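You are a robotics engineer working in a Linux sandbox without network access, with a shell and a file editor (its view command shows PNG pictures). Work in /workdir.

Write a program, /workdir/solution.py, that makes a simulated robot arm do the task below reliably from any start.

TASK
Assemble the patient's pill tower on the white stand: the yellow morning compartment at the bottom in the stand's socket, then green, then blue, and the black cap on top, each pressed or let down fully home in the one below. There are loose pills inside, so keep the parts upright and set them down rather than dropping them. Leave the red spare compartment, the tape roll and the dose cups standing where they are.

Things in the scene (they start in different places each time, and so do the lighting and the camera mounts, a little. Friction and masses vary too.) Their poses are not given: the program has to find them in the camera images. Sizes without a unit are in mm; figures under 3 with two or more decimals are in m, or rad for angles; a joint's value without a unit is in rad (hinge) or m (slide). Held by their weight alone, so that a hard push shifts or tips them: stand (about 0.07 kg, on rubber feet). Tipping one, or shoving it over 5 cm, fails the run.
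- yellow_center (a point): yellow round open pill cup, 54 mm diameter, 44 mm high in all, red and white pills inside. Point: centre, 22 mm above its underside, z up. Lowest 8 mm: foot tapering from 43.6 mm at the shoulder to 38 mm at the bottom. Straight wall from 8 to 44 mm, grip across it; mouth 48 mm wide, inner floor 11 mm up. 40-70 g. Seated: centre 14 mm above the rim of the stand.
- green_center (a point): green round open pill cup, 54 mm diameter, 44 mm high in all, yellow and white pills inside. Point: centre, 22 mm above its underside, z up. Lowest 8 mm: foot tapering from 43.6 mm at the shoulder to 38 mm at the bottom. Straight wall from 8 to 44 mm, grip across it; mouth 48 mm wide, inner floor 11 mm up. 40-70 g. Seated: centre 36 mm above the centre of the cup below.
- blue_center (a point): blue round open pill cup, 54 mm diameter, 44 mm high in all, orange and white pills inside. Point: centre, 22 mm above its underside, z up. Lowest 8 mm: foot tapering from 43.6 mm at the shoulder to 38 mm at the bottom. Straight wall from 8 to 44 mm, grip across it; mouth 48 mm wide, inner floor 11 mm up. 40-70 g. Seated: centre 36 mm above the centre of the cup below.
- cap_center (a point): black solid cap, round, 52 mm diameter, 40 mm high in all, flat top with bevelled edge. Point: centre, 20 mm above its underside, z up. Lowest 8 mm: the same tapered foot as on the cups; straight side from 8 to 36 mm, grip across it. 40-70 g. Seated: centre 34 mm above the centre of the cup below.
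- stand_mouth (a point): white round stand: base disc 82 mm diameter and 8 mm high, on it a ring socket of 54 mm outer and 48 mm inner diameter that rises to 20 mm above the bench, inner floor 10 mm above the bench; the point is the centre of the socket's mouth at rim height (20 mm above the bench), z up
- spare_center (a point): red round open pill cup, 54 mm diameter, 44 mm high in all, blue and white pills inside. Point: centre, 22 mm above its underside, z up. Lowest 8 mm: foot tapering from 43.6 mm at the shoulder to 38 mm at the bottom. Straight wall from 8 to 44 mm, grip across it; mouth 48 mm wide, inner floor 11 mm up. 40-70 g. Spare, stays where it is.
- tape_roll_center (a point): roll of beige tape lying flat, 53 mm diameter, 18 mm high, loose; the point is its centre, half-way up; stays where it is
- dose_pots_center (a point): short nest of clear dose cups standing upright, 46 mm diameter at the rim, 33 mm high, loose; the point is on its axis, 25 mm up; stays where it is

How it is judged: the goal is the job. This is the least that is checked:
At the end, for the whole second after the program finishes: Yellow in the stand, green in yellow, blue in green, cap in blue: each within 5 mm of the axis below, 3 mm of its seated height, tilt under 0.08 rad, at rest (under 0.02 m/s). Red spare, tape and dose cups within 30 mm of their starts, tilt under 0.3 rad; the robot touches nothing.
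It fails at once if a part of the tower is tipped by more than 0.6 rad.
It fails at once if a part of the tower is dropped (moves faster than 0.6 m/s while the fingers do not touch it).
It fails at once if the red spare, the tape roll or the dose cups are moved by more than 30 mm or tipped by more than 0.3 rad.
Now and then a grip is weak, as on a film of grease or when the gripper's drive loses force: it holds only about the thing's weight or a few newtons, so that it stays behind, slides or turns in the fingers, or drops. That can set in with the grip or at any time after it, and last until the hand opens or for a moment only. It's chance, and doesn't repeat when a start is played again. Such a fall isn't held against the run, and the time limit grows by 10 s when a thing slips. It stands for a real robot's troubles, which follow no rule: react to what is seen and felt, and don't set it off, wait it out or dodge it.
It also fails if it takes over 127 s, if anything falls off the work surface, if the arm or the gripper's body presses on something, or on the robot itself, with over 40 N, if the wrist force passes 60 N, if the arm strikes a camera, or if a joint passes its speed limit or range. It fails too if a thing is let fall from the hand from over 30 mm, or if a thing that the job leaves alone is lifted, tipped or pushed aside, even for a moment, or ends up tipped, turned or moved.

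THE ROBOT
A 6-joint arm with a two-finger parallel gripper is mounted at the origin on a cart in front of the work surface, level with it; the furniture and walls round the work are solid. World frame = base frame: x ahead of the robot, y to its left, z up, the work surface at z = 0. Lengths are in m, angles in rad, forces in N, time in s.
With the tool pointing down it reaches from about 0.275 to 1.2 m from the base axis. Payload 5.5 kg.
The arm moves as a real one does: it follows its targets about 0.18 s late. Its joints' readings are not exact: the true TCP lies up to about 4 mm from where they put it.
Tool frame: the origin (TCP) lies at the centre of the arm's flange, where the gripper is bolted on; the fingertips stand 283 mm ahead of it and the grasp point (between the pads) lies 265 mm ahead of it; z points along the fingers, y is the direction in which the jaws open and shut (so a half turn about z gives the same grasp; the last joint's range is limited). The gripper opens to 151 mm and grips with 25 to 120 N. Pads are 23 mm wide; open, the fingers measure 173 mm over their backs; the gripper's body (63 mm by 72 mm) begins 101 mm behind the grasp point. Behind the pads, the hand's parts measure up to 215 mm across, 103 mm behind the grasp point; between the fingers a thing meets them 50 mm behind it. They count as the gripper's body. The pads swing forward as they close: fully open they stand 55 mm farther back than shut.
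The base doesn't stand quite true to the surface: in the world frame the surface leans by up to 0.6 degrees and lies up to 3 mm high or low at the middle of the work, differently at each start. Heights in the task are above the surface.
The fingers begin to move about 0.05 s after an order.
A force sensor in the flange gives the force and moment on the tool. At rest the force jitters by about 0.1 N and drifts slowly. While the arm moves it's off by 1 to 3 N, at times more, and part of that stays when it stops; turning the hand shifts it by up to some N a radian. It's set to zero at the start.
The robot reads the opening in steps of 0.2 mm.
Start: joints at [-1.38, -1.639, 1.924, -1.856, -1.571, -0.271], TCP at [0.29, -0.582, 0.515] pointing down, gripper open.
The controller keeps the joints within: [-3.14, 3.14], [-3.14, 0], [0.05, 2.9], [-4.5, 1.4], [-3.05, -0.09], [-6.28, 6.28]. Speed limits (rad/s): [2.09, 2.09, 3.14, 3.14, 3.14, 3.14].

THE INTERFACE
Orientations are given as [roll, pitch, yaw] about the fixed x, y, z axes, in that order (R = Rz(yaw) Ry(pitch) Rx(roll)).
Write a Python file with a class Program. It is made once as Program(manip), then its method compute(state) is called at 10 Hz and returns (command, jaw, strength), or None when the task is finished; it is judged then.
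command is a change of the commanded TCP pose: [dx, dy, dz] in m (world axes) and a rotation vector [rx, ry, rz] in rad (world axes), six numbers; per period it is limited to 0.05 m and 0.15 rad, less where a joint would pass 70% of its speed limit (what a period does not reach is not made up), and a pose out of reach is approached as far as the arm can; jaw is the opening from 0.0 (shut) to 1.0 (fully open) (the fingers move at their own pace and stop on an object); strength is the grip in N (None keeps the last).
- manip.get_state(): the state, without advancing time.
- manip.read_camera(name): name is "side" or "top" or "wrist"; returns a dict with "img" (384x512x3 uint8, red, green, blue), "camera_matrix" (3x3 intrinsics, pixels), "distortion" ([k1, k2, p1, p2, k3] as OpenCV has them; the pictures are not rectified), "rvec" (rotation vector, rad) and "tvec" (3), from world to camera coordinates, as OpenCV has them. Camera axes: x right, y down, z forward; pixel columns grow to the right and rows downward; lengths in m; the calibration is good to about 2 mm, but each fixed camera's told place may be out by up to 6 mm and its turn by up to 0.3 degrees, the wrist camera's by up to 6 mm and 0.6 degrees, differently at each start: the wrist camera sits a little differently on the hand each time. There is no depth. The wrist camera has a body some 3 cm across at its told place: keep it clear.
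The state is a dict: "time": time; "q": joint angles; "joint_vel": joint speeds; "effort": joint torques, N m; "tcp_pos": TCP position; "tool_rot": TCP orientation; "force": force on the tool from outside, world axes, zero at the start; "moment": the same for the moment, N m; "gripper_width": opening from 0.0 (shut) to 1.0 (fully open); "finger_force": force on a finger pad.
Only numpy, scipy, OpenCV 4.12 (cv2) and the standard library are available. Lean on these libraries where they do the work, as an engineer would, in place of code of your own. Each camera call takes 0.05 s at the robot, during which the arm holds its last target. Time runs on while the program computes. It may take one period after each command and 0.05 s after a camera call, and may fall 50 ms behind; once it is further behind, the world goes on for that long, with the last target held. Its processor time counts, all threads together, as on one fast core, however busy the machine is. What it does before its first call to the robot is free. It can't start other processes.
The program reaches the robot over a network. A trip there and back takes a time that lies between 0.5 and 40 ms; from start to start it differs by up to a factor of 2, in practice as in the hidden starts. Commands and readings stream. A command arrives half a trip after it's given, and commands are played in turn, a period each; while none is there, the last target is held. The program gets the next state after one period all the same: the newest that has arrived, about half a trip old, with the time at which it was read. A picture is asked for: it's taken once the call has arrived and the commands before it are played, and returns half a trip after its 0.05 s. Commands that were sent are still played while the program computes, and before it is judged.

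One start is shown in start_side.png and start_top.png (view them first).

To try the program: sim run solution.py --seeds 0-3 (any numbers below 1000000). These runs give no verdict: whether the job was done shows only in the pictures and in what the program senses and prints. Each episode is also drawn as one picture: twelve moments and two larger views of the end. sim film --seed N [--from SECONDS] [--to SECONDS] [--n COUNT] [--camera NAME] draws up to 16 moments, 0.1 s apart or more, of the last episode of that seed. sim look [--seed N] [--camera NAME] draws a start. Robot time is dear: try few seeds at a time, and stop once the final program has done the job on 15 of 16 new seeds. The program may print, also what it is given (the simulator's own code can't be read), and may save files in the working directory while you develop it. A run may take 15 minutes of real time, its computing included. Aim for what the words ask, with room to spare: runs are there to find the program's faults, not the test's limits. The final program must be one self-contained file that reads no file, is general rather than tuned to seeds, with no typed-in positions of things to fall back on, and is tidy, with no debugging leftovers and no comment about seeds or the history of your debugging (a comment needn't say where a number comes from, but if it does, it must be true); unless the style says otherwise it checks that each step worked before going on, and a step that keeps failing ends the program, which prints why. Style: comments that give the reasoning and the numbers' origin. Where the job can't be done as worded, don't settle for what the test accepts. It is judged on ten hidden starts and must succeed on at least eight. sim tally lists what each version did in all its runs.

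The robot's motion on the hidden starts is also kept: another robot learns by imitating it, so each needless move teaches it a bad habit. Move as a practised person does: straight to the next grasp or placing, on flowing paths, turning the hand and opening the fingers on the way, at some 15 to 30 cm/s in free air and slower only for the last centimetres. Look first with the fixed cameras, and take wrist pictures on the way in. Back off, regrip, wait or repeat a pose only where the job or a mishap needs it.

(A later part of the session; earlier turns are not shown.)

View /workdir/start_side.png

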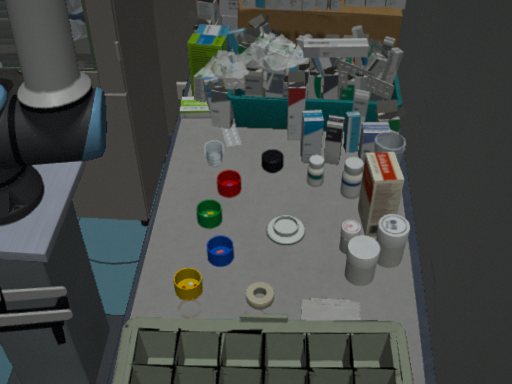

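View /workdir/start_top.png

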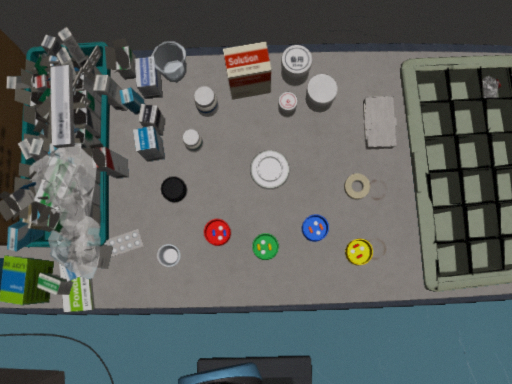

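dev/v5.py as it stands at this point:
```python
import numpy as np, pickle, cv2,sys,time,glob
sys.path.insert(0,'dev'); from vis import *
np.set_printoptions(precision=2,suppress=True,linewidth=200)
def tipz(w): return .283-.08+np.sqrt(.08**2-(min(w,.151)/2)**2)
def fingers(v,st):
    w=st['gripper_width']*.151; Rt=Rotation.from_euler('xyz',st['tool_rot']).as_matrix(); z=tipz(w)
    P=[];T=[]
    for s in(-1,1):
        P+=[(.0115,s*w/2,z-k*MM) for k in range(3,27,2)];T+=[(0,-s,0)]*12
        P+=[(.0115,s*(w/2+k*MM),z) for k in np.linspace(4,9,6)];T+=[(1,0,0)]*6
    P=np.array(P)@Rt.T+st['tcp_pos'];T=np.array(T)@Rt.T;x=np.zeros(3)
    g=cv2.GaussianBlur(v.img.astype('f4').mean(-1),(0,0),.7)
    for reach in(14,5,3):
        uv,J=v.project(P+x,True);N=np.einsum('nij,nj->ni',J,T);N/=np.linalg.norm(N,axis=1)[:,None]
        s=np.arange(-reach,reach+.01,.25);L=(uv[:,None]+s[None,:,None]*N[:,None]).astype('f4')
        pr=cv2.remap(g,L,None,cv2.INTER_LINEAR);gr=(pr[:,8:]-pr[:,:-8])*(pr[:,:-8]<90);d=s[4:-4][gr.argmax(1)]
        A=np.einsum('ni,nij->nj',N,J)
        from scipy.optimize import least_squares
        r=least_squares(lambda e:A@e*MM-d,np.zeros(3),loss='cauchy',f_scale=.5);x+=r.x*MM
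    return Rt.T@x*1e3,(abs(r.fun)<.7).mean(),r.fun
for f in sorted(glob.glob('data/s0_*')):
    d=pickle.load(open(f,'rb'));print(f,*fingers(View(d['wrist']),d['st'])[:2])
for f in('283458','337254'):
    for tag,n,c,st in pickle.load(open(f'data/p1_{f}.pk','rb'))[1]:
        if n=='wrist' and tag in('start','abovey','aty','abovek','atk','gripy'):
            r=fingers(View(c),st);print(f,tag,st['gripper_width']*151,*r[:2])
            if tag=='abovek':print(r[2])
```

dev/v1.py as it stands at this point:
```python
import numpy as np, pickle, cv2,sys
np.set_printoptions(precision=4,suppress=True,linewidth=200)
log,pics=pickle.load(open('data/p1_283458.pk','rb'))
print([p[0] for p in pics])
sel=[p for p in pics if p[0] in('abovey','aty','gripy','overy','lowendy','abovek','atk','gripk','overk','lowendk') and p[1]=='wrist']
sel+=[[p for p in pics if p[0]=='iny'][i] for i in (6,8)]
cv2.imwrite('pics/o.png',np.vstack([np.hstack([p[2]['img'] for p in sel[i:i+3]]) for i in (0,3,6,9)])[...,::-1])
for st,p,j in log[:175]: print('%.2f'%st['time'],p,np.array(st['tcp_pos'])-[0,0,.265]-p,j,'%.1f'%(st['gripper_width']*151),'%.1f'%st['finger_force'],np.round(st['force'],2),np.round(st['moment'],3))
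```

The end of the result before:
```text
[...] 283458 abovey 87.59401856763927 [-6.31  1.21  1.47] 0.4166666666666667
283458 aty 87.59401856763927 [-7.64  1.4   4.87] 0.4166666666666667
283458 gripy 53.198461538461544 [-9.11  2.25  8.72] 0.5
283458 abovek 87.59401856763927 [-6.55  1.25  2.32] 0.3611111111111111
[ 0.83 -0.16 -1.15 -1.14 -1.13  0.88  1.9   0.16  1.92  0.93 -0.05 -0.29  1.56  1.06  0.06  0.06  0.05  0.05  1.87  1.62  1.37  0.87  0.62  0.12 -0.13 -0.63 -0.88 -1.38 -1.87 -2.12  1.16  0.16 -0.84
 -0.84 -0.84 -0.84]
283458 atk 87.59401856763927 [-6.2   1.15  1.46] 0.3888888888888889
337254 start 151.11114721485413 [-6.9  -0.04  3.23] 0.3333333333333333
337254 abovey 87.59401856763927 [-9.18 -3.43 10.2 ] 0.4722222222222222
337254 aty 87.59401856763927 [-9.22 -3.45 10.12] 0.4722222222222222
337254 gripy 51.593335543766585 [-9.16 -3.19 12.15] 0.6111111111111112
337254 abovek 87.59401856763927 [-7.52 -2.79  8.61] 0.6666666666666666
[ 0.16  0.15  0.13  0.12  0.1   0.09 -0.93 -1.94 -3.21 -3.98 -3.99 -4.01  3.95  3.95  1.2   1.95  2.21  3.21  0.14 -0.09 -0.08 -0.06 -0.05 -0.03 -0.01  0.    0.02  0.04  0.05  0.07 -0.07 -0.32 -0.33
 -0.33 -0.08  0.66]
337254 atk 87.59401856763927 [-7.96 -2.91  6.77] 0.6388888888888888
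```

```bash
cd /workdir; sed -i 's/P+=\[(.0115,s\*w\/2,z-k\*MM) for k in range(3,27,2)\]/P+=[(k*MM,s*w\/2,z) for k in np.linspace(-7,8,12)]/' dev/v5.py; python3 dev/v5.py
```

```text
data/s0_223004.pk [-5.7   2.02 -1.86] 0.8055555555555556
data/s0_276365.pk [0.5  0.68 2.17] 0.7777777777777778
data/s0_283458.pk [-3.9   2.12 -4.9 ] 0.75
data/s0_306733.pk [3.01 2.29 0.59] 0.7777777777777778
data/s0_326670.pk [-0.07  0.65 -5.27] 0.9722222222222222
data/s0_337254.pk [-2.74 -3.47 -3.75] 0.8333333333333334
283458 start 151.11114721485413 [-3.94  2.11 -4.9 ] 0.75
283458 abovey 87.59401856763927 [-3.6   2.11 -4.56] 0.7777777777777778
283458 aty 87.59401856763927 [-3.53  2.08 -4.76] 0.8333333333333334
283458 gripy 53.198461538461544 [-2.35  2.18 -7.49] 0.6111111111111112
283458 abovek 87.59401856763927 [-3.53  2.05 -4.69] 0.8333333333333334
[-0.03 -0.03 -0.28  0.22  0.22 -0.03 -0.28  0.22  0.22 -0.03 -0.28  0.22  1.25  0.25  0.25  0.25  0.25  0.25 -0.04 -0.04 -0.29 -0.29 -0.29  0.46  0.21  0.21  0.21 -0.04 -0.04 -0.04 -0.75 -0.75 -0.75
 -0.75 -0.75 -0.  ]
283458 atk 87.59401856763927 [-3.47  2.04 -4.83] 0.8333333333333334
337254 start 151.11114721485413 [-2.74 -3.48 -3.76] 0.8333333333333334
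337254 abovey 87.59401856763927 [-2.82 -3.4  -3.6 ] 0.8611111111111112
337254 aty 87.59401856763927 [-2.93 -3.42 -3.52] 0.8611111111111112
337254 gripy 51.593335543766585 [-7.06 -3.12  6.77] 0.5277777777777778
337254 abovek 87.59401856763927 [-2.87 -3.41 -3.57] 0.8611111111111112
[ 0.02 -0.23  0.27  0.02  0.02 -0.23  0.27  0.02  0.01 -0.24  0.26  0.01  1.22  0.22  0.22  0.22  0.22  0.22 -0.1  -0.35 -0.35  0.4   0.4   0.15  0.15  0.15 -0.1  -0.1  -0.1  -0.1  -0.06 -1.06 -1.06
 -1.06 -1.06 -0.56]
337254 atk 87.59401856763927 [-2.78 -3.34 -3.81] 0.8611111111111112
```

```bash
cd /workdir; cat > solution.py <<'E'
"""Stack the pill tower: yellow, green, blue and the cap on the white stand.

The fixed cameras find the parts. The wrist camera then measures the part in the fingers and
the one it goes on, by fitting their known shapes to their outlines, so that the errors of
the camera's mount and of the arm cancel. The force sensor tells when a part is home.
"""
from dataclasses import dataclass, replace

import cv2
import numpy as np
from scipy.optimize import least_squares
from scipy.spatial.transform import Rotation

cv2.setNumThreads(1)

MM = 0.001
DT = 0.1
UP = np.array([0.0, 0.0, 1.0])

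# The hand. Its frame is the tool's, moved to the grasp point.
GRASP_POINT = np.array([0.0, 0.0, 265 * MM])
STROKE = 151 * MM
LINK = 80 * MM          # a link this long swings the pads back the stated 55 mm at full stroke
PAD_HALF = 11.5 * MM
FINGER = 11 * MM        # thickness: (173 - 151) / 2
OPENING = 76 * MM       # 11 mm of air on either side of a cup
GRIP = 25.0             # the least there is: ample for 70 g, and it yields before the wrist's 60 N
TIP_HEIGHT = 14 * MM    # fingertips above a held part's underside: 6 mm clear of the rim below

# The parts. A part's position is the centre of its underside.
FOOT = 8 * MM
RADIUS = 27 * MM
TALLEST = 44 * MM       # nothing loose on the bench is higher than a cup

# Motion.
SPEED = 0.28
ACCEL = 0.8
TOUCH = 3.0             # N: well above the 0.5 N by which the force jitters at a creep
CREEP = 0.4 * MM        # per period: contact is about 17 N/mm stiff and the arm stops late
TRIES = 5

EDGE_BIAS = 0.45        # px by which outlines read too small, from views at several distances


class Mishap(Exception):
    """A step did not work, but the part can be fetched again."""


class Failure(Exception):
    """The job cannot go on."""


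def unit(v):
    return v / np.linalg.norm(v, axis=-1, keepdims=True)


def flat(v):
    return float(np.hypot(v[0], v[1]))


def capped(v, limit):
    return v * min(1.0, limit / (np.linalg.norm(v) + 1e-12))


def tilt(axis):
    return float(np.arctan2(flat(axis), axis[2]))


def swing(a, b):
    """The least rotation that takes direction a to direction b."""
    return Rotation.align_vectors([b], [a])[0]


def pointing_down(yaw):
    return Rotation.from_euler("xyz", [np.pi, 0.0, yaw])


def tip_reach(width):
    """How far the fingertips stand ahead of the grasp point: 18 mm when shut."""
    return 18 * MM - LINK + np.sqrt(LINK ** 2 - (min(width, STROKE) / 2) ** 2)


# ---------------------------------------------------------------------------------- vision

@dataclass
class Pose:
    pos: np.ndarray
    axis: np.ndarray
    cov: np.ndarray
    support: float = 0.0    # share of the unhidden outline on which an edge was found


def spread(across, up):
    return np.diag([across ** 2, across ** 2, up ** 2])


class Part:
    """A round thing, given by the circles (radius, height in mm) that make its outline."""

    def __init__(self, name, rings, seat=None, hue=None):
        self.name, self.hue = name, hue
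        self.rings = np.array(rings) * MM
        self.height = self.rings[:, 1].max()
        self.seat = seat        # height of the underside of a part seated in this one
        self.pose = None
        self.seen_from = None   # where the hand was when the wrist camera last measured it

    def circles(self, pose, n=64):
        u = unit(np.cross(pose.axis, np.eye(3)[np.argmin(np.abs(pose.axis))]))
        a = np.linspace(0, 2 * np.pi, n, endpoint=False)[:, None]
        circle = np.cos(a) * u + np.sin(a) * np.cross(pose.axis, u)
        return np.array([pose.pos + h * pose.axis + r * circle for r, h in self.rings])

    def colour(self, rgb):
        """Where a picture has this part's colour, in light or in shade."""
        hue, sat, val = cv2.split(cv2.cvtColor(rgb, cv2.COLOR_RGB2HSV))
        if self.hue:
            return (hue >= self.hue[0]) & (hue <= self.hue[1]) & (sat > 90) & (val > 35) & (
                sat * (val / 255) > 22)
        if self.name == "cap":
            return (val < 85) & (sat * (val / 255) < 22)
        return (sat < 70) & (val > 100)


def make_parts():
    # The outlines are faceted, so the mean radii are 0.2 mm under the stated ones. What shows
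    # of the stand is the bright top of its disc, which ends in the bevel.
    cup = [(26.8, 44), (26.8, 8), (19, 0)]
    return [Part("stand", [(40.1, 6)], seat=12 * MM),
            Part("yellow", cup, seat=36 * MM, hue=(19, 38)),
            Part("green", cup, seat=36 * MM, hue=(50, 84)),
            Part("blue", cup, seat=36 * MM, hue=(102, 124)),
            Part("cap", [(25.8, 36), (25.8, 8), (19, 0), (23, 40)])]


class View:
    """A picture with its camera, and a mask of what is known to be in the way."""

    def __init__(self, picture):
        self.img = np.ascontiguousarray(picture["img"])
        self.K = np.array(picture["camera_matrix"], float)
        self.dist = np.array(picture["distortion"], float)
        self.R = cv2.Rodrigues(np.array(picture["rvec"], float))[0]
        self.eye = -self.R.T @ np.array(picture["tvec"], float)
        self.hidden = np.zeros(self.img.shape[:2], np.uint8)

    def project(self, points):
        """Pixels of world points, and their derivatives by the points."""
        local = (points.reshape(-1, 3) - self.eye) @ self.R.T
        uv, jac = cv2.projectPoints(local, np.zeros(3), np.zeros(3), self.K, self.dist)
        return uv.reshape(-1, 2), jac[:, 3:6].reshape(-1, 2, 3) @ self.R

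    def at_height(self, pixels, z):
        xy = cv2.undistortPoints(np.array(pixels, float).reshape(-1, 1, 2), self.K, self.dist)
        rays = np.c_[xy.reshape(-1, 2), np.ones(len(xy))] @ self.R
        return self.eye + rays * ((z - self.eye[2]) / rays[:, 2:])

    def hull(self, points):
        return cv2.convexHull(self.project(points)[0].astype(np.float32))

    def hide(self, points):
        hull = self.hull(points).round().astype(np.int32)
        cv2.fillConvexPoly(self.hidden, hull, 1)
        cv2.polylines(self.hidden, [hull], True, 1, 7)

    def shows(self, uv):
        inside = ((uv > 4) & (uv < np.array(self.hidden.shape[::-1]) - 5)).all(1)
        u, v = uv[inside].round().astype(int).T
        inside[inside] = self.hidden[v, u] == 0
        return inside

    def profiles(self, uv, normals, steps):
        """Colours along each normal, averaged over three pixels of the edge."""
        line = uv[:, None] + steps[:, None] * normals[:, None]
        along = normals[:, None, ::-1] * [1, -1]
        return np.mean([cv2.remap(self.img, (line + k * along).astype(np.float32), None,
                                  cv2.INTER_LINEAR) for k in (-1, 0, 1)], 0, dtype=np.float32)

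    def against_bench(self):
        """Brightness as a share of the surroundings', which takes out the lighting."""
        grey = cv2.cvtColor(self.img, cv2.COLOR_RGB2GRAY)
        return grey / (cv2.medianBlur(grey, 101) + 1.0)


def outline(view, part, pose, with_crease):
    """Model points on the part's edges, their outward normals in the picture, and which of them
    are on the crease: the near top edge, between lit top and shaded wall, which gives the tilt."""
    circles = part.circles(pose)
    points = circles.reshape(-1, 3)
    uv = view.project(points)[0]
    a = cv2.convexHull(uv.astype(np.float32), returnPoints=False).ravel()
    b = np.roll(a, -1)
    run = np.r_[0, np.cumsum(np.linalg.norm(uv[b] - uv[a], axis=1))]
    k, share = np.divmod(np.interp(np.arange(90) / 90 * run[-1], run, np.arange(len(run))), 1)
    a, b = a[k.astype(int)], b[k.astype(int)]
    edge = points[a] + share[:, None] * (points[b] - points[a])
    normals = unit(uv[b] - uv[a])[:, ::-1] * [1, -1]
    if with_crease and len(circles) > 1 and pose.axis @ (view.eye - pose.pos) > 0:
        top, low = uv.reshape(len(circles), -1, 2)[:2]
        out = unit(np.roll(top, -1, 0) - np.roll(top, 1, 0))[:, ::-1] * [1, -1]
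        out *= np.sign(np.sum(out * (top - top.mean(0)), 1))[:, None]
        wall_shows = np.sum((low - top) * out, 1) > 7
        edge, normals = np.r_[edge, circles[0][wall_shows]], np.r_[normals, out[wall_shows]]
    return edge, normals, np.arange(len(edge)) >= 90


def strongest(strength, allowed, steps):
    """The highest allowed peak of each row, to a fraction of a step, and whether there is one."""
    before, here, after = strength[:, :-2], strength[:, 1:-1], strength[:, 2:]
    peaks = np.where((here >= before) & (here > after) & allowed[:, 1:-1], here, 0)
    at = np.arange(len(peaks)), peaks.argmax(1)
    bend = np.minimum(before[at] - 2 * here[at] + after[at], -1e-6)
    fraction = 0.5 * (before[at] - after[at]) / bend
    return steps[1:-1][at[1]] + fraction * (steps[1] - steps[0]), peaks[at] > 0


def edge_profiles(view, uv, normals, reach):
    """At half-pixel steps along the normals: the colour 2.5 px in and out, and the change."""
    steps = np.arange(-reach - 3, reach + 3.1, 0.5)
    rgb = view.profiles(uv, normals, steps)
    change = rgb[:, 4:] - rgb[:, :-4]
    change = (change[:, 3:-5] + change[:, 4:-4] + change[:, 5:-3]) / 3
    rgb = rgb.round().astype(np.uint8)
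    return steps[6:-6], rgb[:, 1:-11], rgb[:, 11:-1], change


def find_edges(view, part, uv, normals, crease, reach):
    """How far along each normal the part's edge lies, and whether one was found."""
    steps, inner, outer, change = edge_profiles(view, uv, normals, reach)
    darkening = -change.mean(-1)
    not_finger = outer.max(-1) > 45
    if part.name == "stand":
        strength = darkening
        allowed = not_finger & (np.ptp(outer, axis=-1) < 50) & (strength > 8)
    else:
        beyond = part.colour(outer)
        strength = np.where(crease[:, None], darkening, np.linalg.norm(change, axis=-1))
        allowed = np.where(crease[:, None], beyond & (strength > 3),
                           ~beyond & not_finger & (strength > 15))
    offset, found = strongest(strength, allowed & part.colour(inner), steps)
    return offset + EDGE_BIAS * ~crease, found


def fit(view, part, guess, lean=0.01, reaches=(14, 6, 3, 3)):
    """The pose that best agrees with the picture and the guess, whose axis is good to `lean`.

    Robust Gauss-Newton on position, rotation and a common edge offset in pixels. The offset is
    left free for the stand, because the lighting moves the edge in its bevel."""
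    prior = np.diag([0, 0, 0, *[lean ** -2] * 3, (0.7 if part.name == "stand" else 0.05) ** -2])
    prior[:3, :3] = np.linalg.inv(guess.cov)
    x, pose, noise = np.zeros(7), guess, 0.6
    for reach in reaches:
        # From afar the two edges of the cap's bevel could be mistaken for each other.
        points, normals, crease = outline(view, part, pose, part.hue or reach <= 3)
        uv, jac = view.project(points)
        shown = view.shows(uv)
        offset, found = find_edges(view, part, uv, normals, crease, reach)
        found &= shown
        if found.sum() < 15:
            return replace(guess, support=0.0)
        push = np.einsum("ni,nij->nj", normals, jac)
        A = np.c_[push, np.cross(points - pose.pos, push), np.ones(len(push))][found]
        offset, dx = offset[found] - x[6], np.zeros(7)
        for scale in np.geomspace(reach, noise, 6):
            weight = (1 + ((offset - A @ dx) / scale) ** 2) ** -2 / noise ** 2
            information = A.T @ (weight[:, None] * A) + prior
            dx = np.linalg.solve(information, A.T @ (weight * offset) - prior @ x)
        x += dx
        pose = Pose(guess.pos + x[:3], Rotation.from_rotvec(x[3:6]).apply(guess.axis),
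                    np.linalg.inv(information)[:3, :3],
                    np.sum(np.abs(offset - A @ dx) < 1.2) / max(shown.sum(), 30))
    return pose


def blobs(view, part, height):
    """World points, at the given height, of patches of about the part's colour and size."""
    mask = part.colour(view.img) & (view.hidden == 0)
    if part.name == "stand":
        mask &= view.against_bench() > 1.12
    mask = cv2.morphologyEx(mask.astype(np.uint8), cv2.MORPH_OPEN, np.ones((3, 3)))
    for contour in cv2.findContours(mask, cv2.RETR_EXTERNAL, cv2.CHAIN_APPROX_SIMPLE)[0]:
        m = cv2.moments(cv2.convexHull(contour))
        if m["m00"] < 100:
            continue
        centre = view.at_height([m["m10"] / m["m00"], m["m01"] / m["m00"]], height)[0]
        whole = cv2.contourArea(view.hull(part.circles(Pose(centre, UP, None), 16)))
        if 0.3 < m["m00"] / whole < 2.0 and 0.275 < flat(centre) < 1.2:
            yield centre


def locate(top, side, part):
    """A part standing on the bench: the top view's best match that the side view confirms."""
    best, best_score = None, 1.2
    middle = part.rings[:2, 1].mean()
    for centre in blobs(top, part, middle):
        guess = Pose(centre - middle * UP, UP, spread(8 * MM, 1 * MM))
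        pose = fit(top, part, guess, reaches=(4, 2))
        if pose.support > 0.6:
            # The two cameras' told poses can disagree by 2 cm here.
            second = fit(side, part, replace(pose, cov=spread(15 * MM, 1 * MM)), reaches=(12, 4, 2))
            if pose.support + second.support > best_score:
                best, best_score = pose, pose.support + second.support
    if best is None:
        raise Failure(f"the fixed cameras do not find the {part.name}")
    return Pose(best.pos * [1, 1, 0], UP, spread(8 * MM, 4 * MM))


def bystanders(top, parts):
    """Points (x, y) of all that stands out from the bench and is not a part of the tower."""
    ratio = top.against_bench()
    vivid = cv2.cvtColor(top.img, cv2.COLOR_RGB2HSV)[..., 1] > 70
    mask = ((ratio > 1.15) | (ratio < 0.75) | vivid).astype(np.uint8)
    v, u = np.nonzero(cv2.morphologyEx(mask, cv2.MORPH_OPEN, np.ones((2, 2)))[::2, ::2])
    points = top.at_height(2 * np.c_[u, v], TALLEST / 2)[:, :2]
    for part in parts:
        points = points[np.linalg.norm(points - part.pose.pos[:2], axis=1) > part.rings[0, 0] + 10 * MM]
    return points


def finger_offset(view, width):
    """Where the wrist camera sees the fingertips, less where they are, in the hand's frame.

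    This is the error of the camera's mount at the depth that matters. None if they don't show."""
    tips, outward = [], []
    for side in (-1, 1):
        tips += [(x * MM, side * width / 2, tip_reach(width)) for x in np.linspace(-7, 8, 12)]
        tips += [(PAD_HALF, side * (width / 2 + y * MM), tip_reach(width)) for y in range(5, 10)]
        outward += [(0, -side, 0)] * 12 + [(1, 0, 0)] * 5
    shift = np.zeros(3)
    for reach in (18, 6, 3):
        uv, jac = view.project(view.hand_pos + view.hand_rot.apply(tips + shift))
        jac = jac @ view.hand_rot.as_matrix()
        normals = unit(np.einsum("nij,nj->ni", jac, outward))
        steps, inner, _, change = edge_profiles(view, uv, normals, reach)
        brightening = change.mean(-1)
        offset, found = strongest(brightening, (inner.max(-1) < 75) & (brightening > 10), steps)
        if found.sum() < 20:
            return None
        A, b = np.einsum("ni,nij->nj", normals, jac)[found] * MM, offset[found] + EDGE_BIAS
        result = least_squares(lambda x: A @ x - b, np.zeros(3), loss="cauchy", f_scale=0.7)
        shift += result.x * MM
    good = np.sum(np.abs(result.fun) < 1.2) >= 27 and np.linalg.norm(shift) < 11 * MM
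    return shift if good else None


def hand_solids(width):
    """Corners of rough convex covers of the fingers and their links, in the hand's frame."""
    def section(half_x, y0, y1, z):
        return [(x, y, z) for x in (-half_x, half_x) for y in (y0, y1)]
    y, tip = width / 2, tip_reach(width)
    finger = section(PAD_HALF, y, y + FINGER, tip) + section(PAD_HALF, y, y + 14 * MM, tip - 45 * MM)
    link = (section(15 * MM, y + 2 * MM, y + 44 * MM, tip - 42 * MM)
            + section(20 * MM, 2 * MM, 55 * MM, -115 * MM))
    return [np.array(solid) * [1, side, 1] for solid in (finger, link) for side in (-1, 1)]


# ---------------------------------------------------------------------------------- motion

def rounded(points, legs):
    """A path through the points, 1 mm apart, each corner cut by a parabola with the given legs."""
    pieces, t = [points[0]], np.linspace(0, 1, 200)[:, None]
    for before, corner, after, (lead, tail) in zip(points, points[1:], points[2:], legs):
        a, b = corner + capped(before - corner, lead), corner + capped(after - corner, tail)
        pieces.append((1 - t) ** 2 * a + 2 * t * (1 - t) * corner + t ** 2 * b)
    dense = np.vstack([*pieces, points[-1]])
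    run = np.r_[0, np.cumsum(np.linalg.norm(np.diff(dense, axis=0), axis=1))]
    even = np.linspace(0, run[-1], max(int(run[-1] / MM), 4))
    return np.column_stack([np.interp(even, run, column) for column in dense.T])


def arch(start, end, top, rise, fall, lead, tail):
    """Straight up by `rise`, over at height `top`, straight down for the last `fall`. The two
    bends take `lead` and `tail` of the way across."""
    across = flat(end - start)
    if across < 5 * MM:
        return rounded([start, np.r_[end[:2], max(start[2], end[2])], end], [(across, across)])
    squeeze = min(1.0, across / (lead + tail))
    first = np.r_[start[:2], max(top, start[2])]
    second = np.r_[end[:2], top]
    return rounded([start, first, second, end],
                   [(max(first[2] - start[2] - rise, 0), lead * squeeze),
                    (tail * squeeze, max(top - end[2] - fall, 0))])


def timing(path, end_speed, braking):
    """Times along a path at SPEED and ACCEL. Near the end the speed is `end_speed` plus
    `braking` times the way that is left."""
    ds = max(np.linalg.norm(np.diff(path, axis=0), axis=1).mean(), 1e-6)
    s = np.arange(len(path)) * ds
    bend = np.linalg.norm(np.gradient(np.gradient(path, ds, axis=0), ds, axis=0), axis=1)
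    v2 = np.minimum(np.minimum(SPEED, end_speed + braking * s[::-1]) ** 2, ACCEL / (bend + 0.1))
    v2[0] = 0.0
    gain = 2 * ACCEL * s
    v2 = np.minimum.accumulate(v2 - gain) + gain
    v = np.sqrt(np.maximum(np.minimum.accumulate((v2 + gain)[::-1])[::-1] - gain, 0))
    return np.r_[0, np.cumsum(2 * ds / (v[1:] + v[:-1]))]


class Program:
    def __init__(self, manip):
        self.manip = manip
        self.parts = make_parts()
        self.tower = self.parts[:1]
        self.held = None        # pose of the gripped part in the hand's frame
        self.opening = OPENING
        self.mount_error = None
        self.pictured = -np.inf
        self.script = self.assemble()

    def compute(self, state):
        self.state = state
        try:
            return next(self.script, None)
        except Failure as why:
            print(f"Stopped: {why}.")
            return None

    # What is sensed.

    @property
    def width(self):
        return self.state["gripper_width"] * STROKE

    def hand(self):
        rot = Rotation.from_euler("xyz", self.state["tool_rot"])
        return self.state["tcp_pos"] + rot.apply(GRASP_POINT), rot

    def picture_due(self, interval=0.3):
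        """Each picture holds the arm up for 0.05 s, so they are spaced out."""
        return self.state["time"] - self.pictured > interval

    def wrist_view(self, view=None):
        """A wrist picture with the hand's pose at that moment, the mount's error taken out."""
        view = view or View(self.manip.read_camera("wrist"))
        self.pictured = self.state["time"]
        view.hand_rot = Rotation.from_matrix(view.R.T) * self.mount_rot.inv()
        view.hand_pos = view.eye - view.hand_rot.apply(self.mount_pos)
        if self.mount_error is None and self.held is None:
            self.mount_error = finger_offset(view, self.width)
        if self.mount_error is not None:
            view.eye = view.eye - view.hand_rot.apply(self.mount_error)
        for solid in hand_solids(self.width):
            view.hide(view.hand_pos + view.hand_rot.apply(solid))
        return view

    def measure(self, view, part, lean=0.01):
        """Refine a resting part's pose with a wrist picture. True if it was seen."""
        # The arm's error changes as it moves, so earlier sightings count for less.
        moved = 0.0 if part.seen_from is None else np.linalg.norm(view.hand_pos - part.seen_from)
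        guess = replace(part.pose, cov=part.pose.cov + np.eye(3) * (0.3 * MM + 0.01 * moved) ** 2)
        pose = fit(view, part, guess, lean)
        if pose.support < 0.6:      # it may have been nudged
            pose = fit(view, part, replace(guess, cov=guess.cov + spread(5 * MM, 1 * MM)), lean)
        if pose.support < 0.6:
            return False
        part.pose, part.seen_from = pose, view.hand_pos
        return True

    def measure_held(self, view, part):
        """Update the part's pose in the fingers, and hide it in the view. True if it was seen."""
        rot, best = view.hand_rot, None
        for slid in (0.0, 12 * MM, 24 * MM):
            guess = Pose(view.hand_pos + rot.apply(self.held.pos) - slid * UP,
                         rot.apply(self.held.axis), spread(2 * MM, 5 * MM))
            pose = fit(view, part, guess, lean=0.05 if part.hue else 0.02)
            if best is None or pose.support > best.support:
                best = pose
            if best.support > 0.75:
                break
        if best.support > 0.55:
            self.held = replace(best, pos=rot.inv().apply(best.pos - view.hand_pos),
                                axis=rot.inv().apply(best.axis))
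        view.hide(part.circles(self.held_in_world(view.hand_pos, rot), 24))
        return best.support > 0.55

    def held_in_world(self, pos, rot):
        return Pose(pos + rot.apply(self.held.pos), rot.apply(self.held.axis), spread(2 * MM, 2 * MM))

    def seat(self):
        """Where the underside of the next part belongs."""
        below = self.tower[-1]
        return below.pose.pos + below.seat * below.pose.axis

    def tower_top(self):
        return self.seat()[2] + FOOT

    def seated(self, pose):
        """A foot that is home has 2.2 mm of play; one that is not stands 8 mm higher, or leans."""
        off = pose.pos - self.seat()
        return flat(off) < 4 * MM and abs(off[2]) < self.seat_doubt() + 1 * MM and tilt(pose.axis) < 0.07

    def seat_doubt(self):
        """The stand's height comes from the bench's, a cup's from its own size in the picture."""
        return 3 * MM if len(self.tower) == 1 else 1.5 * MM

    # Moving. Each of these generators yields one command per period.

    def command(self, pos, rot):
        shift = (pos - rot.apply(GRASP_POINT)) - (self.pos - self.rot.apply(GRASP_POINT))
        turn = (rot * self.rot.inv()).as_rotvec()
        self.pos, self.rot = pos, rot
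        return np.r_[shift, turn], self.opening / STROKE, GRIP

    def wait(self, periods, until=lambda: False):
        for _ in range(periods):
            if until():
                return
            yield self.command(self.pos, self.rot)

    def caught_up(self):
        return np.linalg.norm(self.hand()[0] - self.pos) < 2.5 * MM

    def follow(self, path, goal, watch=lambda: False, gate=0.0, sure=lambda: True,
               end_speed=0.03, braking=5.0):
        """Move along a path whose end drifts to goal() as the pictures refine it.

        watch() runs every period and ends the move by returning True. The hand turns on the
        way, and enters the last `gate` metres only when it is lined up and sure()."""
        times = timing(path, end_speed, braking)
        gate_time = times[max(len(path) - 1 - int(gate / MM), 1)]
        turning = (goal()[1] * self.rot.inv()).magnitude()
        pace = min(1.0, gate_time / (1.5 * turning + 1e-6))     # turns peak at 1 rad/s
        clock, turned, drift, held_up = 0.0, 0.0, np.zeros(3), 0
        while clock < times[-1]:
            if watch():
                return
            pos, rot = goal()
            drift += capped(0.7 * (pos - path[-1] - drift), 6 * MM)
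            ahead = clock + DT * (pace if clock < gate_time else 1.0)
            if gate and clock <= gate_time < ahead and not (
                    sure() and flat(pos - path[-1] - drift) < 1.5 * MM):
                ahead, held_up = gate_time, held_up + 1
                if held_up > 12:
                    raise Mishap("the wrist camera does not see where to go")
            clock = ahead
            u = min(clock / gate_time, 1.0)
            eased = u * u * (3 - 2 * u)
            share = (eased - turned) / (1 - turned) if turned < 0.999 else 0.7
            turn = capped(share * (rot * self.rot.inv()).as_rotvec(), 0.12)
            turned = eased
            here = np.array([np.interp(clock, times, column) for column in path.T])
            yield self.command(here + drift, Rotation.from_rotvec(turn) * self.rot)

    def go(self, pos, rot=None, **options):
        rot = self.rot if rot is None else rot
        yield from self.follow(rounded([self.pos, pos], []), lambda: (pos, rot), **options)

    # The job.

    def assemble(self):
        self.survey()
        for part in self.parts[1:]:
            for _ in range(TRIES):
                try:
                    yield from self.pick(part)
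                    yield from self.place(part)
                    break
                except Mishap as why:
                    print(f"{self.state['time']:.1f} s, {part.name}: {why}.")
                    yield from self.find_again(part)
                    if self.seated(part.pose):
                        break
            else:
                raise Failure(f"the {part.name} part is not in place after {TRIES} tries")
            self.tower.append(part)
        cap = self.tower[-1]
        clear = cap.pose.pos[2] + cap.height + 30 * MM + tip_reach(OPENING)
        yield from self.go(np.r_[self.pos[:2], max(clear, self.pos[2])])
        yield from self.wait(4, self.caught_up)
        print("The tower is complete.")

    def survey(self):
        self.pos, self.rot = self.hand()
        top, side, wrist = (View(self.manip.read_camera(n)) for n in ("top", "side", "wrist"))
        self.mount_rot = self.rot.inv() * Rotation.from_matrix(wrist.R.T)
        self.mount_pos = self.rot.inv().apply(wrist.eye - self.pos)
        self.wrist_view(wrist)
        for part in self.parts:
            part.pose = locate(top, side, part)
        self.bystanders = bystanders(top, self.parts)
        # Facing the stand, the wrist camera looks back over it at the fingers.
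        self.yaw = np.arctan2(*self.parts[0].pose.pos[1::-1])

    def share_correction(self, part, before):
        """The top camera's error is much the same for all parts, and so is the bench's height."""
        for other in self.parts:
            if other.seen_from is None:
                other.pose = Pose(other.pose.pos + part.pose.pos - before, UP, spread(4 * MM, 1.5 * MM))

    def grasp_yaw(self, part):
        """The yaw nearest the usual one that leaves the fingers 8 mm of room, or else the most."""
        centre = part.pose.pos + part.height / 2 * part.pose.axis
        others = [other.circles(other.pose, 32).reshape(-1, 3) for other in self.parts if other is not part]
        others = [p[p[:, 2] > part.pose.pos[2] + FOOT + 2 * MM, :2] for p in others]
        points = np.vstack([self.bystanders, *others]) - centre[:2]
        points = points[np.linalg.norm(points, axis=1) < 0.1]

        def merit(turn):
            c, s = np.cos(self.yaw + turn), np.sin(self.yaw + turn)
            gap = np.abs(np.abs(points @ [[c, -s], [s, c]]) - [0, (OPENING + FINGER) / 2])
            room = np.linalg.norm(np.maximum(gap - [PAD_HALF, FINGER / 2], 0), axis=1)
            return room.min(initial=8 * MM) - 0.5 * MM * abs(turn)
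        return self.yaw + max(np.linspace(-np.pi / 2, np.pi / 2, 25), key=merit)

    def pick(self, part):
        grip_height = TIP_HEIGHT + tip_reach(2 * RADIUS)
        upright = pointing_down(self.grasp_yaw(part))
        sighted = False

        def goal():
            axis = part.pose.axis if tilt(part.pose.axis) > 0.06 else UP
            return part.pose.pos + grip_height * axis, swing(UP, axis) * upright

        def watch():
            nonlocal sighted
            away = self.hand()[0] - goal()[0]
            if flat(away) < 0.12 and (away[2] > 40 * MM or not sighted) and self.picture_due():
                before, first = part.pose.pos, all(p.seen_from is None for p in self.parts)
                if self.measure(self.wrist_view(), part):
                    sighted = True
                    if first:
                        self.share_correction(part, before)

        self.opening = OPENING
        end, tips = goal()[0], tip_reach(OPENING)
        fall = part.pose.pos[2] + TALLEST + 8 * MM + tips - end[2]
        across = flat(end - self.pos)
        if len(self.tower) == 1 and across > 0.25:      # sloping down from the rest pose
            path = rounded([self.pos, end + (fall + 50 * MM) * UP, end], [(0.1, 50 * MM)])
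        else:
            # Up until the fingertips are clear of the tower, and level for the 70 mm past it.
            clear = max(self.tower_top(), TALLEST) + 6 * MM + tips
            top = max(clear + 15 * MM, end[2] + fall + 25 * MM)
            path = arch(self.pos, end, top, max(clear - self.pos[2], 0), fall,
                        30 * MM, np.clip(across - 70 * MM, 30 * MM, 0.12))
        yield from self.follow(path, goal, watch, gate=fall - 4 * MM, sure=lambda: sighted)
        yield from self.wait(5, lambda: abs(self.hand()[0][2] - self.pos[2]) < 5 * MM)

        self.opening = 0.0
        yield from self.wait(8, lambda: self.state["finger_force"] > 5 and self.width < 60 * MM)
        if not 46 * MM < self.width < 60 * MM:
            raise Mishap(f"the fingers closed to {self.width / MM:.0f} mm, not on the part")
        pos, rot = self.hand()
        centred = rot.inv().apply(part.pose.pos - pos) * [1, 0, 1]
        self.held = replace(part.pose, pos=centred, axis=rot.inv().apply(part.pose.axis))

    def place(self, part):
        below = self.tower[-1]
        upright = pointing_down(self.yaw)
        gripped, origin = self.held.pos, part.pose.pos
        sighted, unseen, forces = False, 0, []

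        def goal():
            axis = upright.apply(self.held.axis)
            rot = swing(axis, UP) * upright if tilt(axis) > 0.05 else upright
            return self.seat() + self.seat_doubt() * UP - rot.apply(self.held.pos), rot

        def above_seat():
            return self.held_in_world(*self.hand()).pos - self.seat()

        def pressed():
            # The sensor's offset changes as the arm moves, so only a recent reading is a zero.
            forces.append(self.state["force"][2])
            return len(forces) > 3 and forces[-1] - np.median(forces[-8:-1]) > TOUCH

        def watch():
            nonlocal sighted, unseen
            if self.width < 46 * MM:
                raise Mishap("it slipped out of the fingers")
            off = above_seat()
            if pressed() and flat(off) < 10 * MM and off[2] < FOOT + 4 * MM and self.pos[2] < self.hand()[0][2]:
                return True
            if self.picture_due():
                view = self.wrist_view()
                unseen = 0 if self.measure_held(view, part) else unseen + 1
                if flat(off) < 0.1 and off[2] > FOOT:
                    sighted |= self.measure(view, below)
                slid = self.held.pos[2] - gripped[2]
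                if slid > 4 * MM and self.held_in_world(view.hand_pos, view.hand_rot).pos[2] < origin[2] + 5 * MM:
                    raise Mishap("it stayed behind")
            return False

        self.pictured = self.state["time"]
        end = goal()[0]
        hang = self.pos[2] - origin[2]
        fall = FOOT + 8 * MM
        top = max(TALLEST + 18 * MM + hang, end[2] + fall + 18 * MM, self.pos[2] + 30 * MM)
        # The climb is over 75 mm short of the tower, where a finger could first touch it.
        lead = np.clip(flat(end - self.pos) - 75 * MM, 20 * MM, 80 * MM)
        path = arch(self.pos, end, top, 25 * MM, fall, lead, 30 * MM)
        yield from self.follow(path, goal, watch, gate=fall - 4 * MM,
                               sure=lambda: sighted and not unseen, end_speed=0.008, braking=4.0)

        floor = self.pos[2] - 2 * self.seat_doubt() - 1 * MM
        while not pressed() and self.pos[2] > floor:
            if self.width < 46 * MM:
                raise Mishap("it slipped out of the fingers")
            yield self.command(self.pos - CREEP * UP, self.rot)
        part.pose = self.held_in_world(*self.hand())

        # Take back the steps that the arm has yet to make, and let go.
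        self.opening, self.held = OPENING, None
        yield self.command(np.r_[self.pos[:2], self.hand()[0][2]], self.rot)
        yield from self.wait(6, lambda: self.width > 66 * MM)
        part.pose = replace(part.pose, cov=spread(2 * MM, 3 * MM))
        part.seen_from = None
        if not (self.measure(self.wrist_view(), part, lean=0.05 if part.hue else 0.02) and self.seated(part.pose)):
            raise Mishap("it is not seated")

    def find_again(self, part):
        raise Failure("todo")
        yield
E
cat > dev/mk.py <<'E'
# builds dev/run.py: the solution plus logging
src=open('/workdir/solution.py').read()
src+='''

import pickle,time as _t,traceback
_P=Program
class _M:
    def __init__(s,m,o): s.m=m;s.o=o
    def read_camera(s,n):
        c=s.m.read_camera(n); s.o.pics.append((n,c,s.o.state)); return c
    def get_state(s): return s.m.get_state()
class Program(_P):
    def __init__(s,m):
        s.pics=[];s.log=[];s.ev=[];_P.__init__(s,_M(m,s))
    def e(s,*a): s.ev.append('%.2f '%s.state['time']+' '.join(str(np.round(x,1)) if isinstance(x,(np.ndarray,float)) else str(x) for x in a))
    def measure(s,v,part,*a,**k):
        r=_P.measure(s,v,part,*a,**k); s.e('meas',part.name,r,part.pose.pos*1e3,part.pose.axis[:2]*100,'%.2f'%part.pose.support,'hand',v.hand_pos*1e3,'pic',len(s.pics)-1); return r
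    def measure_held(s,v,part):
        r=_P.measure_held(s,v,part); s.e('held',part.name,r,s.held.pos*1e3,s.held.axis[:2]*100,'%.2f'%s.held.support,'hand',v.hand_pos*1e3,'pic',len(s.pics)-1); return r
    def seated(s,p):
        r=_P.seated(s,p); o=(p.pos-s.seat())*1e3; print('%.1f seated'%s.state['time'],r,np.round(o,1),'tilt %.3f'%tilt(p.axis)); return r
    def compute(s,st):
        t=_t.process_time()
        try: r=_P.compute(s,st)
        except Exception: traceback.print_exc(); print(traceback.format_exc()); r=None
        s.log.append((st,s.pos.copy(),s.opening,_t.process_time()-t))
        if r is None:
            i=int(abs(s.pics[0][1]['tvec'][0])*1e7); print('id',i,'mount',None if s.mount_error is None else np.round(s.mount_error*1e3,1),'pics',len(s.pics))
            pickle.dump((s.log,s.pics,s.ev),open(f'/workdir/data/r_{i}.pk','wb'))
        return r
'''
open('/workdir/dev/run.py','w').write(src)
E
cat > dev/t1.py <<'E'
import sys,glob,pickle,time; sys.path.insert(0,'.')
from solution import *
np.set_printoptions(precision=1,suppress=True,linewidth=200)
for f in sorted(glob.glob('data/s0_*')):
    d=pickle.load(open(f,'rb'))
    class M:
        read_camera=lambda s,n:d[n]
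    p=Program(M());t=time.time();p.compute(d['st']);t=time.time()-t
    print(f,p.mount_error*1e3,[q.pose.pos[:2]*1e3 for q in p.parts],[round(p.grasp_yaw(q)-p.yaw,2) for q in p.parts[1:]],'%.2f'%t)
log,pics=pickle.load(open('data/p1_337254.pk','rb'));ims=[]
for tag,n,c,st in pics:
    if n=='wrist' and tag in('start','abovey','overy','overk'):
        p.state=st;v=p.wrist_view(View(c));im=v.img.copy();im[v.hidden>0,0]+=80;ims.append(im)
top=View(d['top']);im=top.img.copy()
for u in top.project(np.c_[p.bystanders,np.full(len(p.bystanders),.022)])[0]: cv2.circle(im,tuple(u.round().astype(int)),0,(255,0,255))
ims+=[im,top.img]
cv2.imwrite('pics/o.png',np.vstack([np.hstack(ims[:3]),np.hstack(ims[3:])])[...,::-1])
print([round(s['gripper_width']*151,1) for s,_,_ in log[50:160:3]])
E
python3 dev/t1.py
```

View /workdir/pics/o.png

```text
data/s0_223004.pk [-5.6  1.9 -1.4] [array([661.3, -17.7]), array([491.2, -40.9]), array([526.2,  59.6]), array([471.1, 152.9]), array([ 482. , -235.4])] [np.float64(0.0), np.float64(0.0), np.float64(0.0), np.float64(0.0)] 0.11
data/s0_276365.pk [-0.9  0.6  2.8] [array([645.3, -74.2]), array([492.1, -39.7]), array([ 472.6, -227.5]), array([ 514. , -135.2]), array([601.5, 138.5])] [np.float64(0.0), np.float64(0.0), np.float64(0.0), np.float64(0.0)] 0.11
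data/s0_283458.pk [-4.1  2.  -4.5] [array([662.6, -52.1]), array([529.9,  62.5]), array([493.8, -37.6]), array([611.5, 133.4]), array([ 478.8, -239. ])] [np.float64(0.0), np.float64(0.0), np.float64(0.0), np.float64(0.0)] 0.09
data/s0_306733.pk [3.1 2.2 1. ] [array([614.6, -54.7]), array([607.8, 139.8]), array([512.4,  52.8]), array([ 517.7, -136.3]), array([ 604.5, -247.8])] [np.float64(0.0), np.float64(0.0), np.float64(0.0), np.float64(0.0)] 0.10
data/s0_326670.pk [-0.1  0.6 -4.8] [array([670.9, -89.1]), array([462.5, 144.5]), array([ 518.2, -147.9]), array([610.3, 131. ]), array([513. ,  48.8])] [np.float64(0.0), np.float64(0.0), np.float64(0.0), np.float64(0.0)] 0.10
data/s0_337254.pk [-2.7 -3.6 -3.2] [array([617.9, -35.5]), array([466.4, 168.6]), array([ 604.5, -240.2]), array([ 460.3, -233.1]), array([486.8, -45.2])] [np.float64(0.13), np.float64(0.0), np.float64(0.0), np.float64(0.0)] 0.11
[87.6, 51.6, 51.6, 51.6, 51.6, 51.6, 51.6, 51.6, 51.6, 51.6, 51.6, 51.6, 51.6, 51.6, 51.6, 51.6, 51.6, 51.6, 51.6, 51.6, 51.6, 51.6, 51.6, 51.6, 51.6, 51.6, 51.6, 51.6, 51.6, 51.6, 51.6, 51.6, 73.8, 87.6, 87.6, 87.6, 87.6]
```

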